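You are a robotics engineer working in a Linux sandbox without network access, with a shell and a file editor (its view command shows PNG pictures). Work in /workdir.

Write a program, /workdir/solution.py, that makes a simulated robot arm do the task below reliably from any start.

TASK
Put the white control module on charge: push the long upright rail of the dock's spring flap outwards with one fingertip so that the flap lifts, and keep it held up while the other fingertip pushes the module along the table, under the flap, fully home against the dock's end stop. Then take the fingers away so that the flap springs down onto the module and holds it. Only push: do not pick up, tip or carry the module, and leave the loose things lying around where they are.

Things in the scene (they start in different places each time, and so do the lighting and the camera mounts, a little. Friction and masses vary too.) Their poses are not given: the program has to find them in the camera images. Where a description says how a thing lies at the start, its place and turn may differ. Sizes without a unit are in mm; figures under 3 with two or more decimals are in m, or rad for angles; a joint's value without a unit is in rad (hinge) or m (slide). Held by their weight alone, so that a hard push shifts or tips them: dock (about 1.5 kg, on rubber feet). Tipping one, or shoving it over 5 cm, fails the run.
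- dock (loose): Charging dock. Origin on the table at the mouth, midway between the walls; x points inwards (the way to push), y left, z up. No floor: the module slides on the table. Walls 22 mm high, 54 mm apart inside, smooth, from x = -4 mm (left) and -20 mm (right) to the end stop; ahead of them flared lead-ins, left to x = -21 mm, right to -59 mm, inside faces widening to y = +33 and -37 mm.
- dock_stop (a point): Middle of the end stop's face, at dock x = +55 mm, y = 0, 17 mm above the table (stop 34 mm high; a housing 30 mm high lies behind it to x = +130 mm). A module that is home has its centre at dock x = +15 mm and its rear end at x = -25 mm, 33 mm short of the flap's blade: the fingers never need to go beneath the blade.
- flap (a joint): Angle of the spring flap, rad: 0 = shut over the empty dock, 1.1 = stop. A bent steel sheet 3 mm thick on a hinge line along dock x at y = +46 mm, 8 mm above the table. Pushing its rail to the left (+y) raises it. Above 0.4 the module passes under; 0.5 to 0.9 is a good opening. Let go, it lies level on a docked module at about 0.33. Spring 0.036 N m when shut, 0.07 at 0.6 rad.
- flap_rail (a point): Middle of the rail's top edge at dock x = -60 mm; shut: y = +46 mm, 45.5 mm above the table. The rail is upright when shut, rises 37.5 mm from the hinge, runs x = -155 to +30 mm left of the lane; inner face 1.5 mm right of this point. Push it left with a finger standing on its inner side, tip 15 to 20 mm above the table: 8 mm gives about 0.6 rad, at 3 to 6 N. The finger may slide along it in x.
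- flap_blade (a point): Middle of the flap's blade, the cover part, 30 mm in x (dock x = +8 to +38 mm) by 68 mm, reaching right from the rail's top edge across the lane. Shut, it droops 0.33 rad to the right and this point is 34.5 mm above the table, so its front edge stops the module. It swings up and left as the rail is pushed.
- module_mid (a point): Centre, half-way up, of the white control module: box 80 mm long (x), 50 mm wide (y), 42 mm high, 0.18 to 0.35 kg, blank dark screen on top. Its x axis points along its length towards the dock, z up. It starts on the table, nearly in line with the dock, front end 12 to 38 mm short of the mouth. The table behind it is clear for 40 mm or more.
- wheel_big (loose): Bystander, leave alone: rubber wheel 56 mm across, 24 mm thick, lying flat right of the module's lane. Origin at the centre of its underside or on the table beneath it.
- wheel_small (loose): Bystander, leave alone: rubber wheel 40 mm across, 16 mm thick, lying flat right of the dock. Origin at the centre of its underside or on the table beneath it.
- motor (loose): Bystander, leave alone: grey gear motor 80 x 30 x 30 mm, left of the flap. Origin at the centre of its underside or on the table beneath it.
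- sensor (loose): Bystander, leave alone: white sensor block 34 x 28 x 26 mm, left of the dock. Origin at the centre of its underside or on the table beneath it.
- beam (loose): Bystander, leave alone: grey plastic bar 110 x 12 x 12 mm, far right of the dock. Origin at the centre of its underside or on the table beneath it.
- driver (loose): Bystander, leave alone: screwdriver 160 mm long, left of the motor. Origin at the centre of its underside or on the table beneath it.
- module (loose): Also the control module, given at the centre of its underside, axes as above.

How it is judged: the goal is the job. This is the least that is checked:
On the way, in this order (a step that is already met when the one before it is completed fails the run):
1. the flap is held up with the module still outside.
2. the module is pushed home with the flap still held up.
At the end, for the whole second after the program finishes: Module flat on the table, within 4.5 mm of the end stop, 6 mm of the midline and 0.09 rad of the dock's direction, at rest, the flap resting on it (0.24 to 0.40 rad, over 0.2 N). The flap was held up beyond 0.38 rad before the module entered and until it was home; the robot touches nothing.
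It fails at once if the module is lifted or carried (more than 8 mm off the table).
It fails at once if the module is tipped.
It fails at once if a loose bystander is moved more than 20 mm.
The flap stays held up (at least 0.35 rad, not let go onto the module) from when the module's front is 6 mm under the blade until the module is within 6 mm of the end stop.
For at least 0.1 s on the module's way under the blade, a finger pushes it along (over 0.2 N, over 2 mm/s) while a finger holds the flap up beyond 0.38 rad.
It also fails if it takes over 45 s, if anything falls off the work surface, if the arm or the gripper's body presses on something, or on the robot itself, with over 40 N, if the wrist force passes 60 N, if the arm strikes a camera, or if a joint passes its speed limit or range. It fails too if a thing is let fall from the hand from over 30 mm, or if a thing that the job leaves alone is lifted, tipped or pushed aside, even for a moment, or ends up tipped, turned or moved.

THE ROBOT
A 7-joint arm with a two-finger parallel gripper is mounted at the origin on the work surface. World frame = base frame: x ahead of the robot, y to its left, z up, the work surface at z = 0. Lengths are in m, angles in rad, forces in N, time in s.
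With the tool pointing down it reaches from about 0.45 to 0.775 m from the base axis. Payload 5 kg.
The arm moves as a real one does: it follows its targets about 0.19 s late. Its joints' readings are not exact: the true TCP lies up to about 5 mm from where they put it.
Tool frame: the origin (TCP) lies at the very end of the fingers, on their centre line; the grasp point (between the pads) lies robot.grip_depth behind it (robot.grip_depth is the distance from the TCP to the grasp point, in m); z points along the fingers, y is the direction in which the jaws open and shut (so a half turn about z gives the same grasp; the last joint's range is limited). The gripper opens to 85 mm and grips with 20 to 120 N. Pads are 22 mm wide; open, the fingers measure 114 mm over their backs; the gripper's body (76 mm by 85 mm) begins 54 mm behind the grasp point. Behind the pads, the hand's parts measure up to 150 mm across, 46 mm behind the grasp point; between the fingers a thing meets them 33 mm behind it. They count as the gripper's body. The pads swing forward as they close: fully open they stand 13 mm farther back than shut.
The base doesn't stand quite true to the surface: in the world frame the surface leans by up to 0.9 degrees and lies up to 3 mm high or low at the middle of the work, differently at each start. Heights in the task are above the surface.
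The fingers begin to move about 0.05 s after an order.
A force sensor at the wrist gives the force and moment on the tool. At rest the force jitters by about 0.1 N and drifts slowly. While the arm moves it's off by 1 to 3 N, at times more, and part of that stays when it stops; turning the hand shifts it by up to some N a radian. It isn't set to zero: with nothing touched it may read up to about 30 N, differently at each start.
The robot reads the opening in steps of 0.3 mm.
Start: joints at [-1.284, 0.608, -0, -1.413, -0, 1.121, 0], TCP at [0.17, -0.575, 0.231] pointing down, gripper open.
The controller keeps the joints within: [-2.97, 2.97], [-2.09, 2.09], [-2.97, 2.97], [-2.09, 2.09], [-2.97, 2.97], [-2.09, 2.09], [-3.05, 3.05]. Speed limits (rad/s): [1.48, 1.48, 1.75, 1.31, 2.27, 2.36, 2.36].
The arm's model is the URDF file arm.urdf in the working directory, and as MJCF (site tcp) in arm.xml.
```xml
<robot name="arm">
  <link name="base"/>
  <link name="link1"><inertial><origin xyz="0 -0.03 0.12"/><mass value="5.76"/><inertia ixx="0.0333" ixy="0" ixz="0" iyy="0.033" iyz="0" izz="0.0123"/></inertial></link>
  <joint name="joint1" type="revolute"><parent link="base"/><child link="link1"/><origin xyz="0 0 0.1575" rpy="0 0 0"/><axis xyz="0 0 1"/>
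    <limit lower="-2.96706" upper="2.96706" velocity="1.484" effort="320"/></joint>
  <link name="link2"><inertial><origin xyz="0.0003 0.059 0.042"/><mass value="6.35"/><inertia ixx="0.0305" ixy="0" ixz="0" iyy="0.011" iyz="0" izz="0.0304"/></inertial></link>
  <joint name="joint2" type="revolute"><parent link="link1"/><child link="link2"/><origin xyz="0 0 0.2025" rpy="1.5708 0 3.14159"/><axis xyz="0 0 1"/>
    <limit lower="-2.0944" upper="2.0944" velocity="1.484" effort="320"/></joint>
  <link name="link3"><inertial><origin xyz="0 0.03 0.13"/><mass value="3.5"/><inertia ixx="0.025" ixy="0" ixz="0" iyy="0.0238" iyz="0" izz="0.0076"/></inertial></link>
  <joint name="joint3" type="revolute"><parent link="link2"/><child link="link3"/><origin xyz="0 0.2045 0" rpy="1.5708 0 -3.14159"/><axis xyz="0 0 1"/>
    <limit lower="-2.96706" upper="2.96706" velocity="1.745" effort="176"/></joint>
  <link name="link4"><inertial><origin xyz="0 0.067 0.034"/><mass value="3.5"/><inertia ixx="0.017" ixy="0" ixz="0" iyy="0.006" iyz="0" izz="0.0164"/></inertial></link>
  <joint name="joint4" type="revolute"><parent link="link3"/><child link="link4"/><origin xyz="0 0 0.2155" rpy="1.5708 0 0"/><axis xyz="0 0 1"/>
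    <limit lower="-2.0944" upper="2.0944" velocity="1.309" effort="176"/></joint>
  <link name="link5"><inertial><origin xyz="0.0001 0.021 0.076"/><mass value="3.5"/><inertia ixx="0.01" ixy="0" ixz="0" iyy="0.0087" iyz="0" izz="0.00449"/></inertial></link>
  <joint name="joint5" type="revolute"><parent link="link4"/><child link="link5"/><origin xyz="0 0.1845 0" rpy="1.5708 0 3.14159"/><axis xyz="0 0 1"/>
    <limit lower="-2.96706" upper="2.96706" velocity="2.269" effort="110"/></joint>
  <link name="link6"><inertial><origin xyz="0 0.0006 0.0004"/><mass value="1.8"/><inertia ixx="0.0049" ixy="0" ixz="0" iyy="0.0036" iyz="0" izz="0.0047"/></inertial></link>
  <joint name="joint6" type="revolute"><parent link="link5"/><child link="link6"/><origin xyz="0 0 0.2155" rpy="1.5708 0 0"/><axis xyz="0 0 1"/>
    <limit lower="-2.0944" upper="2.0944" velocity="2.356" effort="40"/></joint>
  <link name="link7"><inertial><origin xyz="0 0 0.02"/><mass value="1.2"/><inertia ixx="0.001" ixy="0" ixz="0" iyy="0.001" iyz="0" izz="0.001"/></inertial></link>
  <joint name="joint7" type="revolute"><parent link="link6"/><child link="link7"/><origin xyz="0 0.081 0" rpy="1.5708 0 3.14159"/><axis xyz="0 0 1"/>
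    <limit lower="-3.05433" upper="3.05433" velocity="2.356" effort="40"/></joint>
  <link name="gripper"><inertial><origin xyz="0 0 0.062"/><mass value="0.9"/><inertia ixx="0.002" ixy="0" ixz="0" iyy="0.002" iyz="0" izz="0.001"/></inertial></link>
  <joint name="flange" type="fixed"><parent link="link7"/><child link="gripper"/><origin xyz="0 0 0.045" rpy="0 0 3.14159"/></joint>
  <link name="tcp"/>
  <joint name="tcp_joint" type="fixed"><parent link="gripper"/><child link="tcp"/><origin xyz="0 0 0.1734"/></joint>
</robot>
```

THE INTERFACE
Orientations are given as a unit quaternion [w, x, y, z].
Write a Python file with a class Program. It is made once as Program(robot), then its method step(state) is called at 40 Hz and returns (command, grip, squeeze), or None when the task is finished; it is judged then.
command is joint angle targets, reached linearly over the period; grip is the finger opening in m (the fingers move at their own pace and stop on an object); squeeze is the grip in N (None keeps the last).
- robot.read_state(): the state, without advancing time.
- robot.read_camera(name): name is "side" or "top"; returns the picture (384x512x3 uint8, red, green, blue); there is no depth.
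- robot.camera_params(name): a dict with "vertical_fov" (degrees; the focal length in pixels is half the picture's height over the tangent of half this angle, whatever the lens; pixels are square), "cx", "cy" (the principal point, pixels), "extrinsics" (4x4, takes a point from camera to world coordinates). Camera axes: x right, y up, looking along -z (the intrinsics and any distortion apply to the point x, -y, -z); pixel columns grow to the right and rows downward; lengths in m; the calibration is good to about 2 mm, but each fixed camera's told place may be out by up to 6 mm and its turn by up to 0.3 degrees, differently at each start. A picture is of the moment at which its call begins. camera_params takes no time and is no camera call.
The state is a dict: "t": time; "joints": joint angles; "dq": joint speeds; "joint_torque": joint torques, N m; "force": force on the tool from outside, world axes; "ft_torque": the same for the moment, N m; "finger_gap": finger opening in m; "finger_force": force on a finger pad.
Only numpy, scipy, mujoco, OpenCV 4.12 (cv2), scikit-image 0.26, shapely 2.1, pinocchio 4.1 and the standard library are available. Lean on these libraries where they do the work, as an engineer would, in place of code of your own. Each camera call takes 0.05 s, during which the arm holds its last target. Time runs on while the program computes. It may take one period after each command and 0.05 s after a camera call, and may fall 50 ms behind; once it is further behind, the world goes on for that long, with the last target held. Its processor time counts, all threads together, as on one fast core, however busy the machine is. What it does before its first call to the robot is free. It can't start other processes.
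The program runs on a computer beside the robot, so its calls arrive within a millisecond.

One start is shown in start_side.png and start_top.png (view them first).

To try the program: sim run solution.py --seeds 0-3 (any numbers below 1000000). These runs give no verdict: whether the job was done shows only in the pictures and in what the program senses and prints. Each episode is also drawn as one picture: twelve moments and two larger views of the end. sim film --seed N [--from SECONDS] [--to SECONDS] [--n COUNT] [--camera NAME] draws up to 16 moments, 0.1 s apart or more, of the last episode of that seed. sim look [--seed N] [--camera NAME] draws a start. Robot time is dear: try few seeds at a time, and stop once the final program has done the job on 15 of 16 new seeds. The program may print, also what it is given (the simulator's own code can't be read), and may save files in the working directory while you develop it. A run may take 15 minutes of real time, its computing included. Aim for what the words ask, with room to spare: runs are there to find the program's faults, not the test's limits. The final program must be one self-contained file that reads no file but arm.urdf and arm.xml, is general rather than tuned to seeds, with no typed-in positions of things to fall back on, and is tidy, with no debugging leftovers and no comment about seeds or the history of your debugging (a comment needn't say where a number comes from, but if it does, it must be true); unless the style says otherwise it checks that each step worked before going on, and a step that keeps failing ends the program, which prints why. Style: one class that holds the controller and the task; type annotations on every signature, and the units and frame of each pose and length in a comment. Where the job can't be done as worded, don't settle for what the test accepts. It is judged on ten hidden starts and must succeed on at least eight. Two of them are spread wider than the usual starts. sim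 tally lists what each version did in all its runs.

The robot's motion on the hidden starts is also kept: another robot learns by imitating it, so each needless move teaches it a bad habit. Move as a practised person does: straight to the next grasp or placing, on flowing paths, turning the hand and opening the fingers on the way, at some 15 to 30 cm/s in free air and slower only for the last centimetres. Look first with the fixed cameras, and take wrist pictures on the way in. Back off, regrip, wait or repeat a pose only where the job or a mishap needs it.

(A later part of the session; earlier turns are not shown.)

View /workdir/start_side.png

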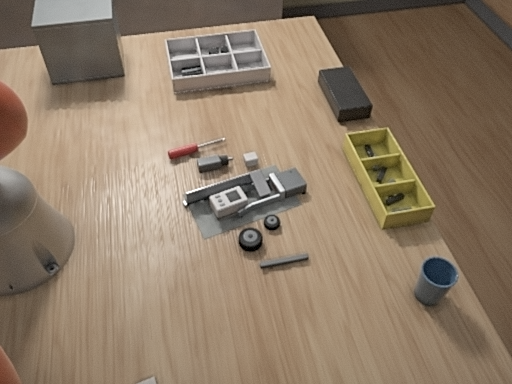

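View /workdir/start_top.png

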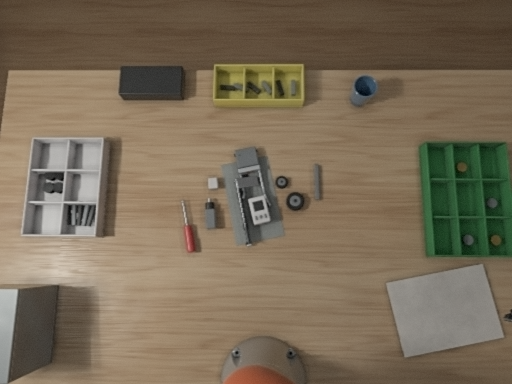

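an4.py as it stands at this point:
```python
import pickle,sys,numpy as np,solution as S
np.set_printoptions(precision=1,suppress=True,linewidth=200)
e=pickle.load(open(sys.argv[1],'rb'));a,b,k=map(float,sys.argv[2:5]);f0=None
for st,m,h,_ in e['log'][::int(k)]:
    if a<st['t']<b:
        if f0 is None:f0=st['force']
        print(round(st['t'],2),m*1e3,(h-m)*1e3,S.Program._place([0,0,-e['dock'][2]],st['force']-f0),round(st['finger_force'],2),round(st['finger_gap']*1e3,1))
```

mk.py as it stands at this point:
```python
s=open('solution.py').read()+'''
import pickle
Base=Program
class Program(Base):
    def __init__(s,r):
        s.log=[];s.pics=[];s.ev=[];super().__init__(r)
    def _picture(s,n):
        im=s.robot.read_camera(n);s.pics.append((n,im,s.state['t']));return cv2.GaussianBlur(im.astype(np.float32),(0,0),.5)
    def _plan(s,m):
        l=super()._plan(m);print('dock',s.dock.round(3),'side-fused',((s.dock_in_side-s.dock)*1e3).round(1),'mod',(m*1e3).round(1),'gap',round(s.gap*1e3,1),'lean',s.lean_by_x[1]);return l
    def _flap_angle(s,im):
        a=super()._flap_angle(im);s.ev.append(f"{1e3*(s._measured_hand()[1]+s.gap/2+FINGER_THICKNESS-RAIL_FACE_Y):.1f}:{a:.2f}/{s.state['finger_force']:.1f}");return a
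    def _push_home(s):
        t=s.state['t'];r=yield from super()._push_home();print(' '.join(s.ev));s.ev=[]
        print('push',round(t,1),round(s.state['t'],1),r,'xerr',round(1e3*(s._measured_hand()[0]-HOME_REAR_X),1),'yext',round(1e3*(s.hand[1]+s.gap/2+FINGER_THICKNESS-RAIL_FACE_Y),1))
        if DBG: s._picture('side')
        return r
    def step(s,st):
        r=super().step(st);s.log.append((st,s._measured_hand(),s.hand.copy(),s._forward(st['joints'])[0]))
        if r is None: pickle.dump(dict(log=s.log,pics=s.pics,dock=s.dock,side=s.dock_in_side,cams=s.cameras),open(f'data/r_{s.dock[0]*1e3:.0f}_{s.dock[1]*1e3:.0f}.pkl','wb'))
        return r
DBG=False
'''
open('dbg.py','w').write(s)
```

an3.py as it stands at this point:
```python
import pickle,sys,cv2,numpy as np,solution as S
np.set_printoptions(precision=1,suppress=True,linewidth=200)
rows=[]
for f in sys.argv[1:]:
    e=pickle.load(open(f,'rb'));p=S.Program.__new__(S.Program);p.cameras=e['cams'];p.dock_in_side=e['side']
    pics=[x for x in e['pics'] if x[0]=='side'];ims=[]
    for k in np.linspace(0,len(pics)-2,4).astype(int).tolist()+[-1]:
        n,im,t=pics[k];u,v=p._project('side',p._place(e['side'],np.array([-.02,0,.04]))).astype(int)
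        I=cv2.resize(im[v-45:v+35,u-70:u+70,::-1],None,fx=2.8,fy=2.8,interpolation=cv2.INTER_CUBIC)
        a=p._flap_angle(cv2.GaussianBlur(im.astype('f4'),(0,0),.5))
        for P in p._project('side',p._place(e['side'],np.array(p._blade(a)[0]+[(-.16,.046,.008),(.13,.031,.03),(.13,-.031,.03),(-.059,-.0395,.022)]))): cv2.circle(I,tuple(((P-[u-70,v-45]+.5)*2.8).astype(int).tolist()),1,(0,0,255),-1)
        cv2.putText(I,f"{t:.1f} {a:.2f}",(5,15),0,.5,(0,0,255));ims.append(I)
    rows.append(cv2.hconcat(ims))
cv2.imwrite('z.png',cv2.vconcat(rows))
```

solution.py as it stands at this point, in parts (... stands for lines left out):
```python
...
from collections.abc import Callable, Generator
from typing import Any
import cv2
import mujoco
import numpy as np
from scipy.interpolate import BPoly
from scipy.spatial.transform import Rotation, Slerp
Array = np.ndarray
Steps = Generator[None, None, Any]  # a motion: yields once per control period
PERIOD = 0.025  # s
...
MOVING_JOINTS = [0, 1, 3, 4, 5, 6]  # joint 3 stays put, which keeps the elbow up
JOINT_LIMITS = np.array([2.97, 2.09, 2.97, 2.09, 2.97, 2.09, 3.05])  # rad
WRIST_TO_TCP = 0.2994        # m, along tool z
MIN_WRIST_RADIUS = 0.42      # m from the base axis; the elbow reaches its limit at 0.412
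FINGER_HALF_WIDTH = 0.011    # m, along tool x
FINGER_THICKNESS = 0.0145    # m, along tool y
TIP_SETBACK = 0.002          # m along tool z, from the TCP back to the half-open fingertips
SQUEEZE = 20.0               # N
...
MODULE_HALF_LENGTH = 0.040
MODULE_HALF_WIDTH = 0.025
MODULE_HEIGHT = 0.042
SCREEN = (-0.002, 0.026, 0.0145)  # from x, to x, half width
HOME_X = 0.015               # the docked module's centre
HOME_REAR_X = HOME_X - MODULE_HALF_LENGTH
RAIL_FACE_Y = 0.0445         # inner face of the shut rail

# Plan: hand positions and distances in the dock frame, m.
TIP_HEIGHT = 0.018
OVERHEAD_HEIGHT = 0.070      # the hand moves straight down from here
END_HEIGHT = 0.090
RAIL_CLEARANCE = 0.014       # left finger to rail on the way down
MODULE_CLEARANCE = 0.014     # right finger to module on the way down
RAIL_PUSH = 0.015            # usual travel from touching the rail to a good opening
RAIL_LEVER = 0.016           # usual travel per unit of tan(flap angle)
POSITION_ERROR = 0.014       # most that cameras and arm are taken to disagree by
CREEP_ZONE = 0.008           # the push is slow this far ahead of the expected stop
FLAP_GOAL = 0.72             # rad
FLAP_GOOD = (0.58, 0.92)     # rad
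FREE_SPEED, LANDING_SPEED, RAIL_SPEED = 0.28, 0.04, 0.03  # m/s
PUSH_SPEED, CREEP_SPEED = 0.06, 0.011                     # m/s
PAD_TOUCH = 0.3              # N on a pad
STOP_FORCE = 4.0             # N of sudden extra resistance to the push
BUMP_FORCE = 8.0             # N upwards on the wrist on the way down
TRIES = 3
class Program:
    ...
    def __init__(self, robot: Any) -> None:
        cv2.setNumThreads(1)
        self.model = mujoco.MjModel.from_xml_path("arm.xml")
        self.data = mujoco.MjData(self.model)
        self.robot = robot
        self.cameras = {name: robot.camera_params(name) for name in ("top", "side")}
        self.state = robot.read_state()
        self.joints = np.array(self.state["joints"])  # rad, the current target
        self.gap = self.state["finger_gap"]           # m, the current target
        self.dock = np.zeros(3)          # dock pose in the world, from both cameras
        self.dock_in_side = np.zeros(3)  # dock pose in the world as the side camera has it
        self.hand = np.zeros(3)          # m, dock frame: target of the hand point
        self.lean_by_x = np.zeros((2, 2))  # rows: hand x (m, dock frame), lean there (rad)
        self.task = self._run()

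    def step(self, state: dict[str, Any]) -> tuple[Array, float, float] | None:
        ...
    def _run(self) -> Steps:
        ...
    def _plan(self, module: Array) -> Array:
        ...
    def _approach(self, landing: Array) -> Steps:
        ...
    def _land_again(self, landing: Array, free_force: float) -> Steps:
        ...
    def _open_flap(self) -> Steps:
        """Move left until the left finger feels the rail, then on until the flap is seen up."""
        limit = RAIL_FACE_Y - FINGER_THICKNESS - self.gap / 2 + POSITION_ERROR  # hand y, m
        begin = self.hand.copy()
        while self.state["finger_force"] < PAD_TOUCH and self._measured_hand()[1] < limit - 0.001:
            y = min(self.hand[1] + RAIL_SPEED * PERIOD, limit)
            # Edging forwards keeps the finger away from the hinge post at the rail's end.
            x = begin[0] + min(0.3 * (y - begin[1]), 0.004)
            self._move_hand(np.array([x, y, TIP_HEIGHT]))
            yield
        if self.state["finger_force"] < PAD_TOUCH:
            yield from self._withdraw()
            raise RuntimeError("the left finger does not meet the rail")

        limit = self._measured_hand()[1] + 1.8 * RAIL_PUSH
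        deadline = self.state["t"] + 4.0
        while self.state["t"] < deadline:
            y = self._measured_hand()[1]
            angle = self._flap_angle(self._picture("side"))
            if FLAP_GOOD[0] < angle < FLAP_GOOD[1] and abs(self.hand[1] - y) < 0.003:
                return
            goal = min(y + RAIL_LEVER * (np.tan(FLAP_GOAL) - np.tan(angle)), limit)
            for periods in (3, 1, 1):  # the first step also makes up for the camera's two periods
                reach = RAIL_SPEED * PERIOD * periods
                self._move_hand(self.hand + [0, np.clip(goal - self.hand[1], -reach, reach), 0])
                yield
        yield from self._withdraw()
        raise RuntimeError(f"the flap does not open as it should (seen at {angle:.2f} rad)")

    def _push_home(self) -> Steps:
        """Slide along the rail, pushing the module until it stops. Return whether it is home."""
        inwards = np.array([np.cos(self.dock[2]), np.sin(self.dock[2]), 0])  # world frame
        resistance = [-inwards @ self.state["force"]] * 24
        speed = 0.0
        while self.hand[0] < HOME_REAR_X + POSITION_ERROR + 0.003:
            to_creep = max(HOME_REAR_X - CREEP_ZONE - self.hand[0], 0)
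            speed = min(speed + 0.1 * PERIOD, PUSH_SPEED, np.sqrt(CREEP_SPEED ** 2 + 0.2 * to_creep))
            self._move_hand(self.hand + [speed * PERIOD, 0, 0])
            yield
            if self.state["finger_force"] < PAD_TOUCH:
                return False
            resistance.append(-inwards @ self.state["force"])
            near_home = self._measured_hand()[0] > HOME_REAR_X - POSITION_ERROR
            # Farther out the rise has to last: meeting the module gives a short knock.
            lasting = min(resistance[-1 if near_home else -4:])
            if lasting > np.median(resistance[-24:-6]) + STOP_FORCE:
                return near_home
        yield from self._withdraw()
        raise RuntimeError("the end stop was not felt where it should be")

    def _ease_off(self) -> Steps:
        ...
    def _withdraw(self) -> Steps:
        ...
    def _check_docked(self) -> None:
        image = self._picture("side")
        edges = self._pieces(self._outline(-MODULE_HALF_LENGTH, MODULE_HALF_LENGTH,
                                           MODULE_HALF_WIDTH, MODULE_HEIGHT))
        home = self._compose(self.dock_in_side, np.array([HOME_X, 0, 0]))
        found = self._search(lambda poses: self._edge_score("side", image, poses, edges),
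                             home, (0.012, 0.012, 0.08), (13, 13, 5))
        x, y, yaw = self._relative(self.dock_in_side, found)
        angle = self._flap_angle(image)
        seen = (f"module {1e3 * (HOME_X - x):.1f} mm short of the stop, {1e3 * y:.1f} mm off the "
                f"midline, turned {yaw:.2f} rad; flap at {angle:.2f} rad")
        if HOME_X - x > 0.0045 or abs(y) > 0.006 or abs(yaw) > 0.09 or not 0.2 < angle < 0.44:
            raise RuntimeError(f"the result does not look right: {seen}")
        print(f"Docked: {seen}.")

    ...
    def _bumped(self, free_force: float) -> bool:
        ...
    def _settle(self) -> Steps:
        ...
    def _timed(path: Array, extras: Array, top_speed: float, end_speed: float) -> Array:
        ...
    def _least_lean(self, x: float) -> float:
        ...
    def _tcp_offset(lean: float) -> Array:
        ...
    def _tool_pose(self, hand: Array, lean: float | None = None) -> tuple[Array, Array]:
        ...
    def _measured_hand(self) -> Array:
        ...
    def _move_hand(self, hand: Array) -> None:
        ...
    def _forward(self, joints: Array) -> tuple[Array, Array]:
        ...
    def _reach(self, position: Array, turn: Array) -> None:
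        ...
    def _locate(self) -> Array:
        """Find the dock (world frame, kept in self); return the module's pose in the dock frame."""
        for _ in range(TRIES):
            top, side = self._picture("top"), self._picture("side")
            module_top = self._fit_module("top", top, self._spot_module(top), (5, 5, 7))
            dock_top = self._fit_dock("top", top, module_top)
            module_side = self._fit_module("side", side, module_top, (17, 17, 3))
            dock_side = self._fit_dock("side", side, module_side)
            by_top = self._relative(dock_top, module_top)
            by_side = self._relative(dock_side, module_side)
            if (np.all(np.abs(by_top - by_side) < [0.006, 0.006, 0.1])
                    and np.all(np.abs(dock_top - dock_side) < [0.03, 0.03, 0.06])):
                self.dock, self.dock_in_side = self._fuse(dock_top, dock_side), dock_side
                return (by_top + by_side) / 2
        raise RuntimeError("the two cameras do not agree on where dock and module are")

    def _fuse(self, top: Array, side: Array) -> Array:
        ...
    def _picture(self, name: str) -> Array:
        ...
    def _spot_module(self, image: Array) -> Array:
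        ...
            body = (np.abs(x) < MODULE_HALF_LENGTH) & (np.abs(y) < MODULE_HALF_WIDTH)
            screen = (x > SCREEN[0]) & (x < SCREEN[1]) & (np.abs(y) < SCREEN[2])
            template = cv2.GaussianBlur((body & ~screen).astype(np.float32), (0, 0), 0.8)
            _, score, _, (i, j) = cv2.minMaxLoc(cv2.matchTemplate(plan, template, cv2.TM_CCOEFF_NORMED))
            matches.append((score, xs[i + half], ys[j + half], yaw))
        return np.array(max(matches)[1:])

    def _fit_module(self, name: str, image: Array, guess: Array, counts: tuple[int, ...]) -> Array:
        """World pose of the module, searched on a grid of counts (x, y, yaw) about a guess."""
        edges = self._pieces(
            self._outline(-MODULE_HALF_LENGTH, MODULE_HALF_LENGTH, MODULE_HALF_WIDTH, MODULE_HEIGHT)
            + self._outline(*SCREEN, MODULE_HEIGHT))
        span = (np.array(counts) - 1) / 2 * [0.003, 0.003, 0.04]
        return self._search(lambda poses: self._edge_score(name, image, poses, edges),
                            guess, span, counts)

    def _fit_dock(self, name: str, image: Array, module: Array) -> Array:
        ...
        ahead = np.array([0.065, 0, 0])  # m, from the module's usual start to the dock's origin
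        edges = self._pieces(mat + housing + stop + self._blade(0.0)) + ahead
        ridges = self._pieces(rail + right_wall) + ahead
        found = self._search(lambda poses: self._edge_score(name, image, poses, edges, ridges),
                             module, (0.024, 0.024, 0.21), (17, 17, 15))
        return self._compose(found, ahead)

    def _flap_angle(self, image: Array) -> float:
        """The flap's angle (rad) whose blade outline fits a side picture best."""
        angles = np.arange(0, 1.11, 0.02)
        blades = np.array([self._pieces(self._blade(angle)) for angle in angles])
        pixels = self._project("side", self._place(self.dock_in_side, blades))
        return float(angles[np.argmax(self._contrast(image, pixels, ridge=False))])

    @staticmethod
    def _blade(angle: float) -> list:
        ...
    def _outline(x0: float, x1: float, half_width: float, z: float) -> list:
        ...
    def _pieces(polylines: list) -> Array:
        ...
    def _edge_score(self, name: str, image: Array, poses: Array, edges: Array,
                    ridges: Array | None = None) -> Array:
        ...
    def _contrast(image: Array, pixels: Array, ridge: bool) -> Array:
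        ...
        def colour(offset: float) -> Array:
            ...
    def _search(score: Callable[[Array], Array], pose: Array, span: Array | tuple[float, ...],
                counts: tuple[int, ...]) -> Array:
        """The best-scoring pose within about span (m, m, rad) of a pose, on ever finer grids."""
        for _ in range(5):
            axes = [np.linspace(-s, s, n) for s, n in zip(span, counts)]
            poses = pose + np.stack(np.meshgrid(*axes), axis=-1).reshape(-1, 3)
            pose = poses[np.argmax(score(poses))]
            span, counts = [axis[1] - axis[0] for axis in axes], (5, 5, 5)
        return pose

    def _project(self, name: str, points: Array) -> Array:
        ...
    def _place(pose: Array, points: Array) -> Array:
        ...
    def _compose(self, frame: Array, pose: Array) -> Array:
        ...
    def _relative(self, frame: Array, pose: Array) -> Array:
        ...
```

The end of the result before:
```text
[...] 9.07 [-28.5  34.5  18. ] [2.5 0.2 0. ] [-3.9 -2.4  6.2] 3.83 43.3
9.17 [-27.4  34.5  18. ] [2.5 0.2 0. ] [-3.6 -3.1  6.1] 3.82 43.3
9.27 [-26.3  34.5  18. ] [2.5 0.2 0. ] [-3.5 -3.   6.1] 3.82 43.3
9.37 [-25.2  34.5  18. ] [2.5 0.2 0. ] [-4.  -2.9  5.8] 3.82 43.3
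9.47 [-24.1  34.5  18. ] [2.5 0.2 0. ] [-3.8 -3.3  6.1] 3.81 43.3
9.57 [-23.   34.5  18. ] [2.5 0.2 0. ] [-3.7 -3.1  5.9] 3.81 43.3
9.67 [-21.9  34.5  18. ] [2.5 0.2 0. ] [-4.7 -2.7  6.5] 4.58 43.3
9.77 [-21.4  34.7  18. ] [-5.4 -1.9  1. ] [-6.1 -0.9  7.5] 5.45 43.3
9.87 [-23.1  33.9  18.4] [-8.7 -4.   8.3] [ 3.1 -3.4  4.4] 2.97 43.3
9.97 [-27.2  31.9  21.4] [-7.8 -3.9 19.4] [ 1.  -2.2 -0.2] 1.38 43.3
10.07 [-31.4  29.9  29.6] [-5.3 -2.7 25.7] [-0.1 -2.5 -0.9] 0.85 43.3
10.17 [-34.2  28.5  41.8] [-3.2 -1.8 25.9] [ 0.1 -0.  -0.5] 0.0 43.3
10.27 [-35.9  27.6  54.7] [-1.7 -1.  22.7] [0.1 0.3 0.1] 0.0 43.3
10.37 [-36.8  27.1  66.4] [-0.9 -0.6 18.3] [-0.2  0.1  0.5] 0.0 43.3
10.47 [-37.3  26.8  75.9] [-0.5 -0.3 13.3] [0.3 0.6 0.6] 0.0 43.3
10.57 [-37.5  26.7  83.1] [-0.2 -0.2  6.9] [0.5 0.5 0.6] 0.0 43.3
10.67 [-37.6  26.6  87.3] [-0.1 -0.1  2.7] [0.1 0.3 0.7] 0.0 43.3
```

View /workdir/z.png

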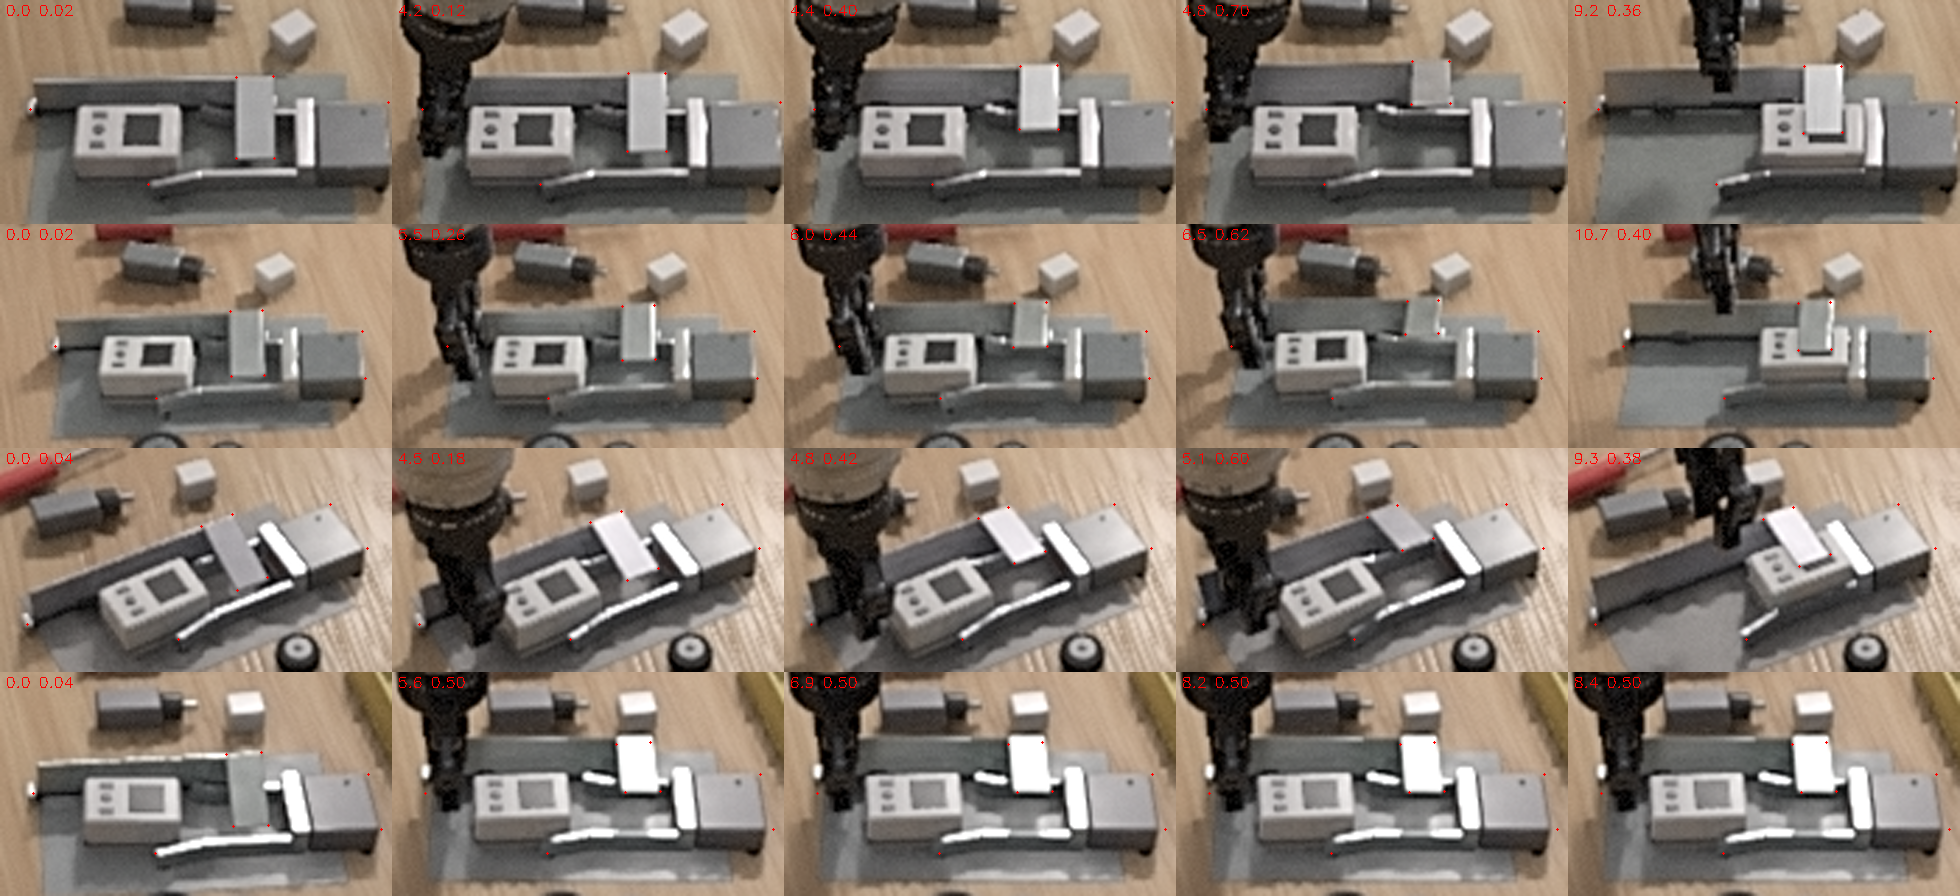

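```bash
cd /workdir; python - <<'E'
s=open('solution.py').read()
s=s.replace('''    def _flap_angle(self, image: Array) -> float:
        """The flap's angle (rad) whose blade outline fits a side picture best."""
        angles = np.arange(0, 1.11, 0.02)
''','''    def _follow_dock(self, image: Array) -> None:
        """Update the dock's world poses from a side picture: it can swivel on its feet."""
        points = np.vstack([self._patch(0.072, 0.135, -0.036, 0.036, 0.030),    # housing
                            self._patch(-0.020, 0.050, -0.037, -0.027, 0.022),  # right wall
                            self._patch(-0.064, -0.020, -0.046, -0.032, 0.022)])  # its lead-in
        first = self.first_in_side["dock"]
        self.dock_in_side = self._track(image, first, points, self.dock_in_side,
                                        (0.002, 0.002, 0.02), (3, 5, 5))

    def _track(self, image: Array, first: Array, points: Array, guess: Array,
               span: tuple[float, ...], counts: tuple[int, ...]) -> Array:
        """World pose near guess at which points (m, own frame) look as they did at pose first."""
        def look(picture: Array, poses: Array) -> Array:
            pixels = self._project("side", self._place(poses.T[:, :, None], points))
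            samples = cv2.remap(picture, pixels, None, cv2.INTER_LINEAR)
            samples -= samples.mean(axis=1, keepdims=True)
            return samples / np.linalg.norm(samples, axis=1, keepdims=True)

        before, now = look(self.first_detail, first[None])[0], self._detail(image)
        return self._search(lambda poses: look(now, poses) @ before, guess, span, counts, rounds=3)

    @staticmethod
    def _detail(image: Array) -> Array:
        """The fine detail of a picture, which shadows and glare change little."""
        brightness = cv2.log(image[..., 1] + 20)
        return brightness - cv2.GaussianBlur(brightness, (0, 0), 2.0)

    @staticmethod
    def _patch(x0: float, x1: float, y0: float, y1: float, z: float) -> Array:
        """Points (m) that cover a level rectangle."""
        return np.mgrid[x0:x1:0.0025, y0:y1:0.0025, z:z:1j].reshape(3, -1).T

    def _flap_angle(self, image: Array, low: float=0, high: float=1.1) -> float:
        """The flap's angle (rad), between low and high, whose blade fits a side picture best."""
        angles = np.arange(max(low, 0), high, 0.02)
''')
s=s.replace('''counts: tuple[int, ...]) -> Array:
        """The best''','''counts: tuple[int, ...], rounds: int = 5) -> Array:
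        """The best''').replace("for _ in range(5):\n            axes","for _ in range(rounds):\n            axes")
open('solution.py','w').write(s)
E
cat > an5.py <<'E'
import pickle,sys,cv2,time,numpy as np,solution as S
cv2.setNumThreads(1)
np.set_printoptions(precision=1,suppress=True,linewidth=200)
B=lambda im:cv2.GaussianBlur(im.astype('f4'),(0,0),.5)
for f in sys.argv[1:]:
    e=pickle.load(open(f,'rb'));p=S.Program.__new__(S.Program);p.cameras=e['cams'];p.dock_in_side=e['side']
    pics=[x for x in e['pics'] if x[0]=='side'];p.first_in_side={'dock':e['side']};p.first_detail=p._detail(B(pics[0][1]));print(f)
    m0=p._fit_module('side',B(pics[0][1]),p._compose(e['side'],np.array([-.065,0,0])),(17,9,5))
    for n,im,t in pics[1:14]+pics[-1:]:
        t0=time.time();p._follow_dock(B(im));t0=time.time()-t0
        print(round(t,1),p._relative(e['side'],p.dock_in_side)*1e3,round(p._flap_angle(B(im)),2),round(t0,3))
    m=p._track(B(im),m0,p._patch(-.044,-.008,-.028,.022,.042),p._compose(p.dock_in_side,np.array([.015,0,0])),(.012,.008,.08),(13,9,5));print('mod',p._relative(p.dock_in_side,m)*1e3)
E
python an5.py data/r_*.pkl
```

```text
data/r_492_-92.pkl
4.0 [0. 0. 0.] 0.02 0.016
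4.2 [ 0.   0.  -2.5] 0.12 0.012
4.3 [0. 0. 0.] 0.26 0.012
4.4 [0. 0. 0.] 0.4 0.013
4.5 [0. 0. 0.] 0.54 0.012
4.7 [0. 0. 0.] 0.58 0.013
4.8 [-0.1  0.2  0. ] 0.68 0.012
9.2 [  0.3   1.1 -10. ] 0.34 0.012
9.2 [  0.3   1.1 -10. ] 0.34 0.012
mod [15.4 -1.9 30. ]
data/r_502_183.pkl
5.3 [0. 0. 0.] 0.02 0.01
5.4 [0. 0. 0.] 0.18 0.009
5.5 [-0.1  0.5 -2.5] 0.26 0.01
5.6 [  0.2   1.6 -12.5] 0.34 0.009
5.8 [ -0.    2.3 -17.5] 0.42 0.01
5.9 [ -0.2   3.  -27.5] 0.46 0.01
6.0 [ -0.2   3.  -25. ] 0.42 0.009
6.1 [ -0.2   3.3 -27.5] 0.46 0.01
6.3 [  0.    4.4 -37.5] 0.48 0.009
6.4 [  0.4   5.2 -47.5] 0.54 0.009
6.5 [  0.3   5.7 -52.5] 1.08 0.01
10.7 [ -0.4   4.  -47.5] 0.28 0.009
10.7 [ -0.3   3.8 -45. ] 0.28 0.01
mod [13.8  0.7 30. ]
data/r_550_44.pkl
4.4 [0. 0. 0.] 0.06 0.011
4.5 [0. 0. 0.] 0.18 0.012
4.6 [0. 0. 0.] 0.36 0.012
4.8 [ -0.2   1.3 -12.5] 0.4 0.013
4.9 [ -0.4   2.4 -22.5] 0.42 0.013
5.0 [ -0.7   3.3 -27.5] 0.46 0.012
5.1 [ -0.6   3.5 -30. ] 0.56 0.013
9.3 [ -0.7   3.3 -30. ] 0.36 0.012
9.3 [ -0.7   3.3 -30. ] 0.36 0.012
mod [14.3 -0.9 30. ]
data/r_648_-13.pkl
4.5 [0. 0. 0.] 0.06 0.012
4.6 [0. 0. 0.] 0.2 0.012
4.8 [ -0.3   1.5 -12.5] 0.2 0.012
4.9 [ -0.6   3.2 -25. ] 0.22 0.012
5.0 [ -0.8   4.4 -35. ] 0.26 0.012
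5.1 [ -1.5   5.3 -42.5] 0.34 0.012
5.2 [ -1.3   6.6 -57.5] 0.38 0.012
5.4 [ -1.9   7.5 -60. ] 0.4 0.013
5.5 [ -2.1   8.3 -67.5] 0.42 0.012
5.6 [ -2.2   8.8 -72.5] 0.42 0.011
5.8 [ -2.2   8.8 -72.5] 0.42 0.012
5.9 [ -2.2   8.8 -72.5] 0.42 0.014
6.0 [ -2.2   8.8 -72.5] 0.42 0.012
8.4 [ -2.2   8.8 -72.5] 0.42 0.012
mod [ 11.4  -9.8 -20. ]
```

```bash
cd /workdir; python - <<'E'
s=open('solution.py').read()
def R(a,b):
    global s
    assert s.count(a)==1,a
    s=s.replace(a,b)
R("TIP_HEIGHT = 0.018","TIP_HEIGHT = 0.028           # high on the rail: the force needed lower down swivels the dock")
R("RAIL_PUSH = 0.015 ","RAIL_PUSH = 0.020 ")
R("RAIL_LEVER = 0.016","RAIL_LEVER = 0.024")
R("FLAP_GOAL = 0.72 ","FLAP_GOAL = 0.66 ")
R("(0.58, 0.92)","(0.54, 0.90)")
R("""        self.hand = np.zeros(3) ""","""        self.first_in_side: dict[str, Array] = {}  # starting world poses, by the side camera
        self.first_detail = np.empty(0)  # of the first side picture
        self.hand = np.zeros(3) """)
R("""dock_side), dock_side
""","""dock_side), dock_side
                self.first_in_side = {"dock": dock_side, "module": module_side}
                self.first_detail = self._detail(side)
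""")
R("""        while self.state["t"] < deadline:
            y = self._measured_hand()[1]
            angle = self._flap_angle(self._picture("side"))
""","""        angle = 0.0
        while self.state["t"] < deadline:
            y, image = self._measured_hand()[1], self._picture("side")
            self._follow_dock(image)
            angle = self._flap_angle(image, 0, angle + 0.3)
""")
R("""self.hand + [speed * PERIOD, 0, 0])""","""self.hand + speed * PERIOD * np.array([1, swivel, 0]))""")
R("""        speed = 0.0
        while self.hand[0]""","""        swivel = self.dock_in_side[2] - self.first_in_side["dock"][2]  # rad, since the start
        speed = 0.0
        while self.hand[0]""")
a=s.index('        edges = self._pieces(self._outline(-MODULE');b=s.index('        x, y, yaw = self._rel')
s=s[:a]+'''        self._follow_dock(image)
        uncovered = self._patch(-0.044, -0.008, -0.028, 0.022, MODULE_HEIGHT)  # module frame
        home = self._compose(self.dock_in_side, np.array([HOME_X, 0, 0]))
        found = self._track(image, self.first_in_side["module"], uncovered, home,
                            (0.012, 0.008, 0.08), (13, 9, 5))
'''+s[b:]
R("angle = self._flap_angle(image)\n","angle = self._flap_angle(image, 0.1, 0.6)\n")
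R("low: float=0, high: float=1.1","low: float, high: float")
R("np.arange(max(low, 0), high, 0.02)","np.arange(low, high, 0.02)")
open('solution.py','w').write(s)
m=open('mk.py').read()
m=m.replace("_flap_angle(s,im):","_flap_angle(s,im,*k):").replace("super()._flap_angle(im)","super()._flap_angle(im,*k)").replace("""['finger_force']:.1f}")""","""['finger_force']:.1f}/{1e3*(s.dock_in_side[2]-s.first_in_side['dock'][2]):.0f}")""")
m=m.replace("        if r is None: pickle","        if r is None: print(' '.join(s.ev))\n        if r is None: pickle")
open('mk.py','w').write(m)
E
sed -i "s/p._flap_angle(cv2.GaussianBlur(im.astype('f4'),(0,0),.5))/p._flap_angle(cv2.GaussianBlur(im.astype('f4'),(0,0),.5),0,.95)/" an3.py
rm data/r_*; python mk.py; sim run dbg.py --seeds 12-15; python an3.py data/r_*.pkl;python an4.py data/r_648_-13.pkl 3.8 11 4
```

View /workdir/z.png

```text
seed 12: ran (11.42 s, 0.19 s of it while the program computed)
  peaks (forces smoothed over 0.04 s; joint_speed as a share of its limit): {'wrist_N': 3.06, 'joint_speed': 0.39}
  printed:
    dock [ 0.502  0.183 -0.225] side-fused [-3.6  0.5  4.7] mod [-68.5  -3.  -50.6] gap 48.3 lean [0. 0.]
    Giving up: the flap does not open as it should (seen at 0.54 rad)
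    0.9:0.02/0.7/0 4.3:0.12/0.8/0 7.8:0.22/0.8/-3 11.5:0.32/0.9/0 15.2:0.44/1.0/0 18.9:0.46/1.1/-3 21.4:0.60/1.1/-3 23.9:0.54/1.2/-3 23.9:0.54/1.2/-3 25.7:0.54/1.4/-3 27.3:0.54/1.4/0 29.0:0.54/1.3/0 30.6:0.54/1.3/0 32.3:0.54/1.3/-3 33.9:0.54/1.3/-3 35.5:0.54/1.2/0 36.4:0.52/1.2/0 36.7:0.54/1.2/0 36.7:0.54/1.2/0 36.7:0.54/1.2/0 36.8:0.54/1.2/0 36.7:0.54/1.2/0 36.7:0.54/1.2/0 36.7:0.54/1.2/0 36.7:0.54/1.2/0 36.7:0.54/1.2/0 36.8:0.54/1.2/0 36.7:0.54/1.2/0 36.7:0.54/1.2/0 36.7:0.54/1.2/0 36.7:0.54/1.2/0 36.7:0.54/1.2/0
seed 13: ran (10.74 s, 0.19 s of it while the program computed)
  peaks (forces smoothed over 0.04 s; joint_speed as a share of its limit): {'wrist_N': 10.16, 'joint_speed': 0.34}
  printed:
    dock [ 0.648 -0.013 -0.17 ] side-fused [ -4.8  -2.1 -16.4] mod [-75.8   4.2 -62.8] gap 37.7 lean [0. 0.]
    -0.6:0.06/0.7/0 2.8:0.16/0.9/0 6.3:0.26/1.0/0 10.0:0.38/1.1/0 13.7:0.50/1.3/0 17.1:0.52/1.3/0 18.6:0.68/1.4/0 20.4:0.70/1.7/0
    push 5.3 8.4 True xerr 1.5 yext 18.2
    Docked: module 0.7 mm short of the stop, 0.9 mm off the midline, turned -0.07 rad; flap at 0.36 rad.
    9.9:0.36/0.0/-3
seed 14: ran (10.54 s, 0.19 s of it while the program computed)
  peaks (forces smoothed over 0.04 s; joint_speed as a share of its limit): {'wrist_N': 3.37, 'joint_speed': 0.37}
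  printed:
    dock [0.55  0.044 0.256] side-fused [-0.3 -6.6  3.7] mod [-61.2   0.9  35.6] gap 40.6 lean [0. 0.]
    Giving up: the flap does not open as it should (seen at 0.52 rad)
    -0.6:0.04/0.7/0 2.8:0.14/0.8/0 6.4:0.24/0.9/0 10.1:0.36/0.9/0 13.8:0.46/1.1/0 17.4:0.56/1.1/0 19.5:0.54/1.1/0 20.6:0.54/1.2/0 22.5:0.54/1.5/0 24.0:0.54/1.5/0 25.7:0.54/1.5/0 27.4:0.52/1.4/0 29.1:0.52/1.4/0 31.2:0.52/1.4/0 33.0:0.52/1.3/0 34.5:0.52/1.3/0 35.1:0.52/1.3/0 35.2:0.52/1.2/0 35.3:0.52/1.2/0 35.3:0.52/1.2/0 35.3:0.52/1.2/0 35.3:0.52/1.2/0 35.3:0.52/1.2/0 35.3:0.52/1.2/0 35.3:0.52/1.2/0 35.3:0.52/1.2/0 35.3:0.52/1.2/0 35.3:0.52/1.2/0 35.3:0.52/1.2/0 35.3:0.52/1.2/0 35.3:0.52/1.2/0 35.3:0.52/1.2/0
seed 15: ran (10.47 s, 0.19 s of it while the program computed)
  peaks (forces smoothed over 0.04 s; joint_speed as a share of its limit): {'wrist_N': 11.7, 'joint_speed': 0.37}
  printed:
    dock [ 0.492 -0.092 -0.205] side-fused [-1.1 -3.9 -9.8] mod [-76.   -1.6  -6.6] gap 45.3 lean [0.22 0.  ]
    1.6:0.02/0.6/-3 5.1:0.12/0.7/0 8.7:0.22/0.8/-3 12.4:0.32/0.8/0 16.1:0.40/0.9/0 19.8:0.50/1.0/0 22.9:0.58/1.0/0
    push 4.7 8.2 True xerr 4.6 yext 25.3
    Docked: module -0.4 mm short of the stop, -2.0 mm off the midline, turned 0.03 rad; flap at 0.34 rad.
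    17.2:0.34/0.0/-3
seed 12 drawn, picture: /workdir/pics/film_26_12.png
seed 13 drawn, picture: /workdir/pics/film_26_13.png
seed 14 drawn, picture: /workdir/pics/film_26_14.png
seed 15 drawn, picture: /workdir/pics/film_26_15.png
4 run
3.89 [-129.8   -2.8   33.6] [ 1.1  3.7 -5.6] [0. 0. 0.] 0.0 37.7
3.99 [-129.4   -1.3   30.1] [ 1.6  5.2 -2.1] [ 0.8 -0.2  0.6] 0.0 37.7
4.09 [-128.7    1.1   28.7] [ 1.8  5.8 -0.7] [ 0.4 -0.1  0.5] 0.0 37.7
4.19 [-127.8    3.9   28.3] [ 1.8  6.  -0.3] [0.2 0.5 0.6] 0.0 37.7
4.29 [-126.9    6.8   28.1] [ 1.1  6.1 -0.1] [ 0.6 -0.1  0.7] 0.0 37.7
4.39 [-126.3    9.8   28. ] [ 0.4  6.1 -0. ] [0.9 0.1 1.2] 0.0 37.7
4.54 [-126.    13.9   28. ] [0.2 8.  0. ] [-0.5 -2.   1.1] 0.91 37.7
4.74 [-125.9   19.7   28. ] [0.  6.6 0. ] [ 0.  -1.9  0.1] 1.02 37.7
4.89 [-125.8   24.1   28. ] [0. 6. 0.] [ 0.7 -2.4  0.8] 1.26 37.7
5.04 [-125.8   28.2   28. ] [-0.   4.4  0. ] [ 0.1 -2.5  1.4] 1.27 37.7
5.24 [-125.8   31.    28. ] [ 0.  -0.9  0. ] [ 0.2 -3.2  1.8] 1.75 37.7
5.39 [-125.8   30.7   28. ] [ 0.3 -1.4 -0. ] [ 0.3 -1.7  4.3] 1.73 37.7
5.49 [-125.7   29.8   28.1] [ 1.6 -0.5 -0.1] [-0.2 -1.4  3.5] 1.44 37.7
5.59 [-125.1   29.4   28. ] [ 3.4 -0.1 -0. ] [-0.9 -1.6  2.7] 1.32 37.7
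5.69 [-123.7   29.3   28. ] [5.4 0.1 0. ] [-0.7 -1.8  2.3] 1.29 37.7
5.79 [-121.3   29.2   28. ] [7.4 0.1 0. ] [-0.7 -1.6  2.2] 1.28 37.7
5.89 [-118.    29.2   28. ] [9.4 0.1 0. ] [-1.7 -1.9  2.9] 1.28 37.7
5.99 [-113.6   29.2   28. ] [11.   0.1  0. ] [-0.5 -1.4  3.1] 1.71 37.7
6.09 [-108.5   29.2   28. ] [11.9  0.1  0. ] [-1.5 -1.4  2.5] 1.69 37.7
6.19 [-102.7   29.2   28. ] [12.2  0.1  0. ] [-1.5 -1.3  2.5] 1.67 37.7
6.29 [-96.8  29.2  28. ] [12.3  0.1  0. ] [-1.2 -1.6  1.8] 1.63 37.7
6.39 [-90.9  29.2  27.9] [12.3  0.1  0.1] [-1.1 -1.6  2.3] 1.6 37.7
6.49 [-84.9  29.2  27.9] [12.3  0.1  0.1] [-0.5 -1.9  1.5] 1.58 37.7
6.59 [-78.9  29.2  27.9] [12.3  0.1  0.1] [-1.  -1.3  1.5] 1.58 37.7
6.69 [-72.9  29.2  27.9] [12.3  0.1  0.1] [-1.8 -1.8  1.4] 1.58 37.7
6.79 [-66.9  29.2  27.9] [12.3  0.1  0.1] [-0.8 -2.1  1.5] 1.59 37.7
6.89 [-60.9  29.2  27.9] [12.3  0.2  0.1] [-2.  -1.9  1.4] 1.58 37.7
6.99 [-54.9  29.2  27.9] [11.6  0.1  0.1] [-0.8 -2.4  1.6] 1.57 37.7
7.09 [-49.1  29.2  27.9] [10.1  0.2  0.1] [-1.1 -2.   1.1] 1.58 37.7
7.19 [-44.   29.1  27.9] [8.3 0.2 0.1] [-2.6 -3.1  2.3] 2.18 37.7
7.29 [-40.   28.9  27.9] [6.4 0.4 0.1] [-3.5 -4.3  2.6] 2.55 37.7
7.39 [-36.7  29.   27.9] [4.4 0.3 0.1] [-2.3 -3.9  2.6] 2.18 37.7
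7.49 [-34.4  29.   27.9] [3.2 0.3 0.1] [-2.2 -3.3  2.8] 2.11 37.7
7.59 [-32.9  29.   27.9] [2.7 0.3 0.1] [-2.3 -3.7  2.5] 2.09 37.7
7.69 [-31.6  29.   27.9] [2.6 0.3 0.1] [-2.4 -3.2  2.4] 2.05 37.7
7.79 [-30.4  29.   27.9] [2.5 0.3 0.1] [-2.2 -3.1  2.6] 2.03 37.7
7.89 [-29.3  29.   27.9] [2.5 0.3 0.1] [-2.2 -3.1  2.3] 1.99 37.7
7.99 [-28.2  29.   27.9] [2.5 0.3 0.1] [-2.2 -3.4  2.3] 1.95 37.7
8.09 [-27.1  29.   27.9] [2.4 0.3 0.1] [-2.3 -3.3  2.5] 1.93 37.7
8.19 [-26.   29.   27.9] [2.4 0.3 0.1] [-2.2 -3.   2.5] 1.93 37.7
8.29 [-24.9  29.   27.9] [2.4 0.3 0.1] [-2.1 -2.9  2.3] 1.94 37.7
8.39 [-23.7  29.   27.9] [2.4 0.3 0.1] [-3.2 -3.3  2.9] 2.74 37.7
8.49 [-23.1  29.   27.9] [-4.3 -1.1  0.3] [-7.3 -2.5  6.8] 5.52 37.7
8.59 [-24.1  28.7  28. ] [-8.5 -3.8  5.5] [ 2.3 -1.3  1.7] 1.21 37.7
8.69 [-28.   27.   29.9] [-8.7 -4.4 16.7] [ 1.4 -1.6  0.2] 1.04 37.7
8.79 [-32.4  24.7  36.7] [-6.  -3.2 23.7] [ 0.  -0.9 -0. ] 0.64 37.7
8.89 [-35.6  23.1  47.8] [-3.5 -1.9 23.9] [-0.6 -0.6  1.1] 0.0 37.7
8.99 [-37.5  22.   59.7] [-1.9 -1.  20.8] [-0.5 -0.8  0.9] 0.0 37.7
9.09 [-38.5  21.5  70.4] [-1.  -0.5 16.2] [ 0.  -0.1  1.1] 0.0 37.7
9.19 [-39.   21.2  79. ] [-0.5 -0.2 11. ] [-0.   0.4  0.9] 0.0 37.7
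9.29 [-39.2  21.1  85.1] [-0.2 -0.1  4.9] [ 0.1 -0.1  1.4] 0.0 37.7
9.39 [-39.3  21.   88.2] [-0.1 -0.   1.8] [0.2 0.1 0.7] 0.0 37.7
```

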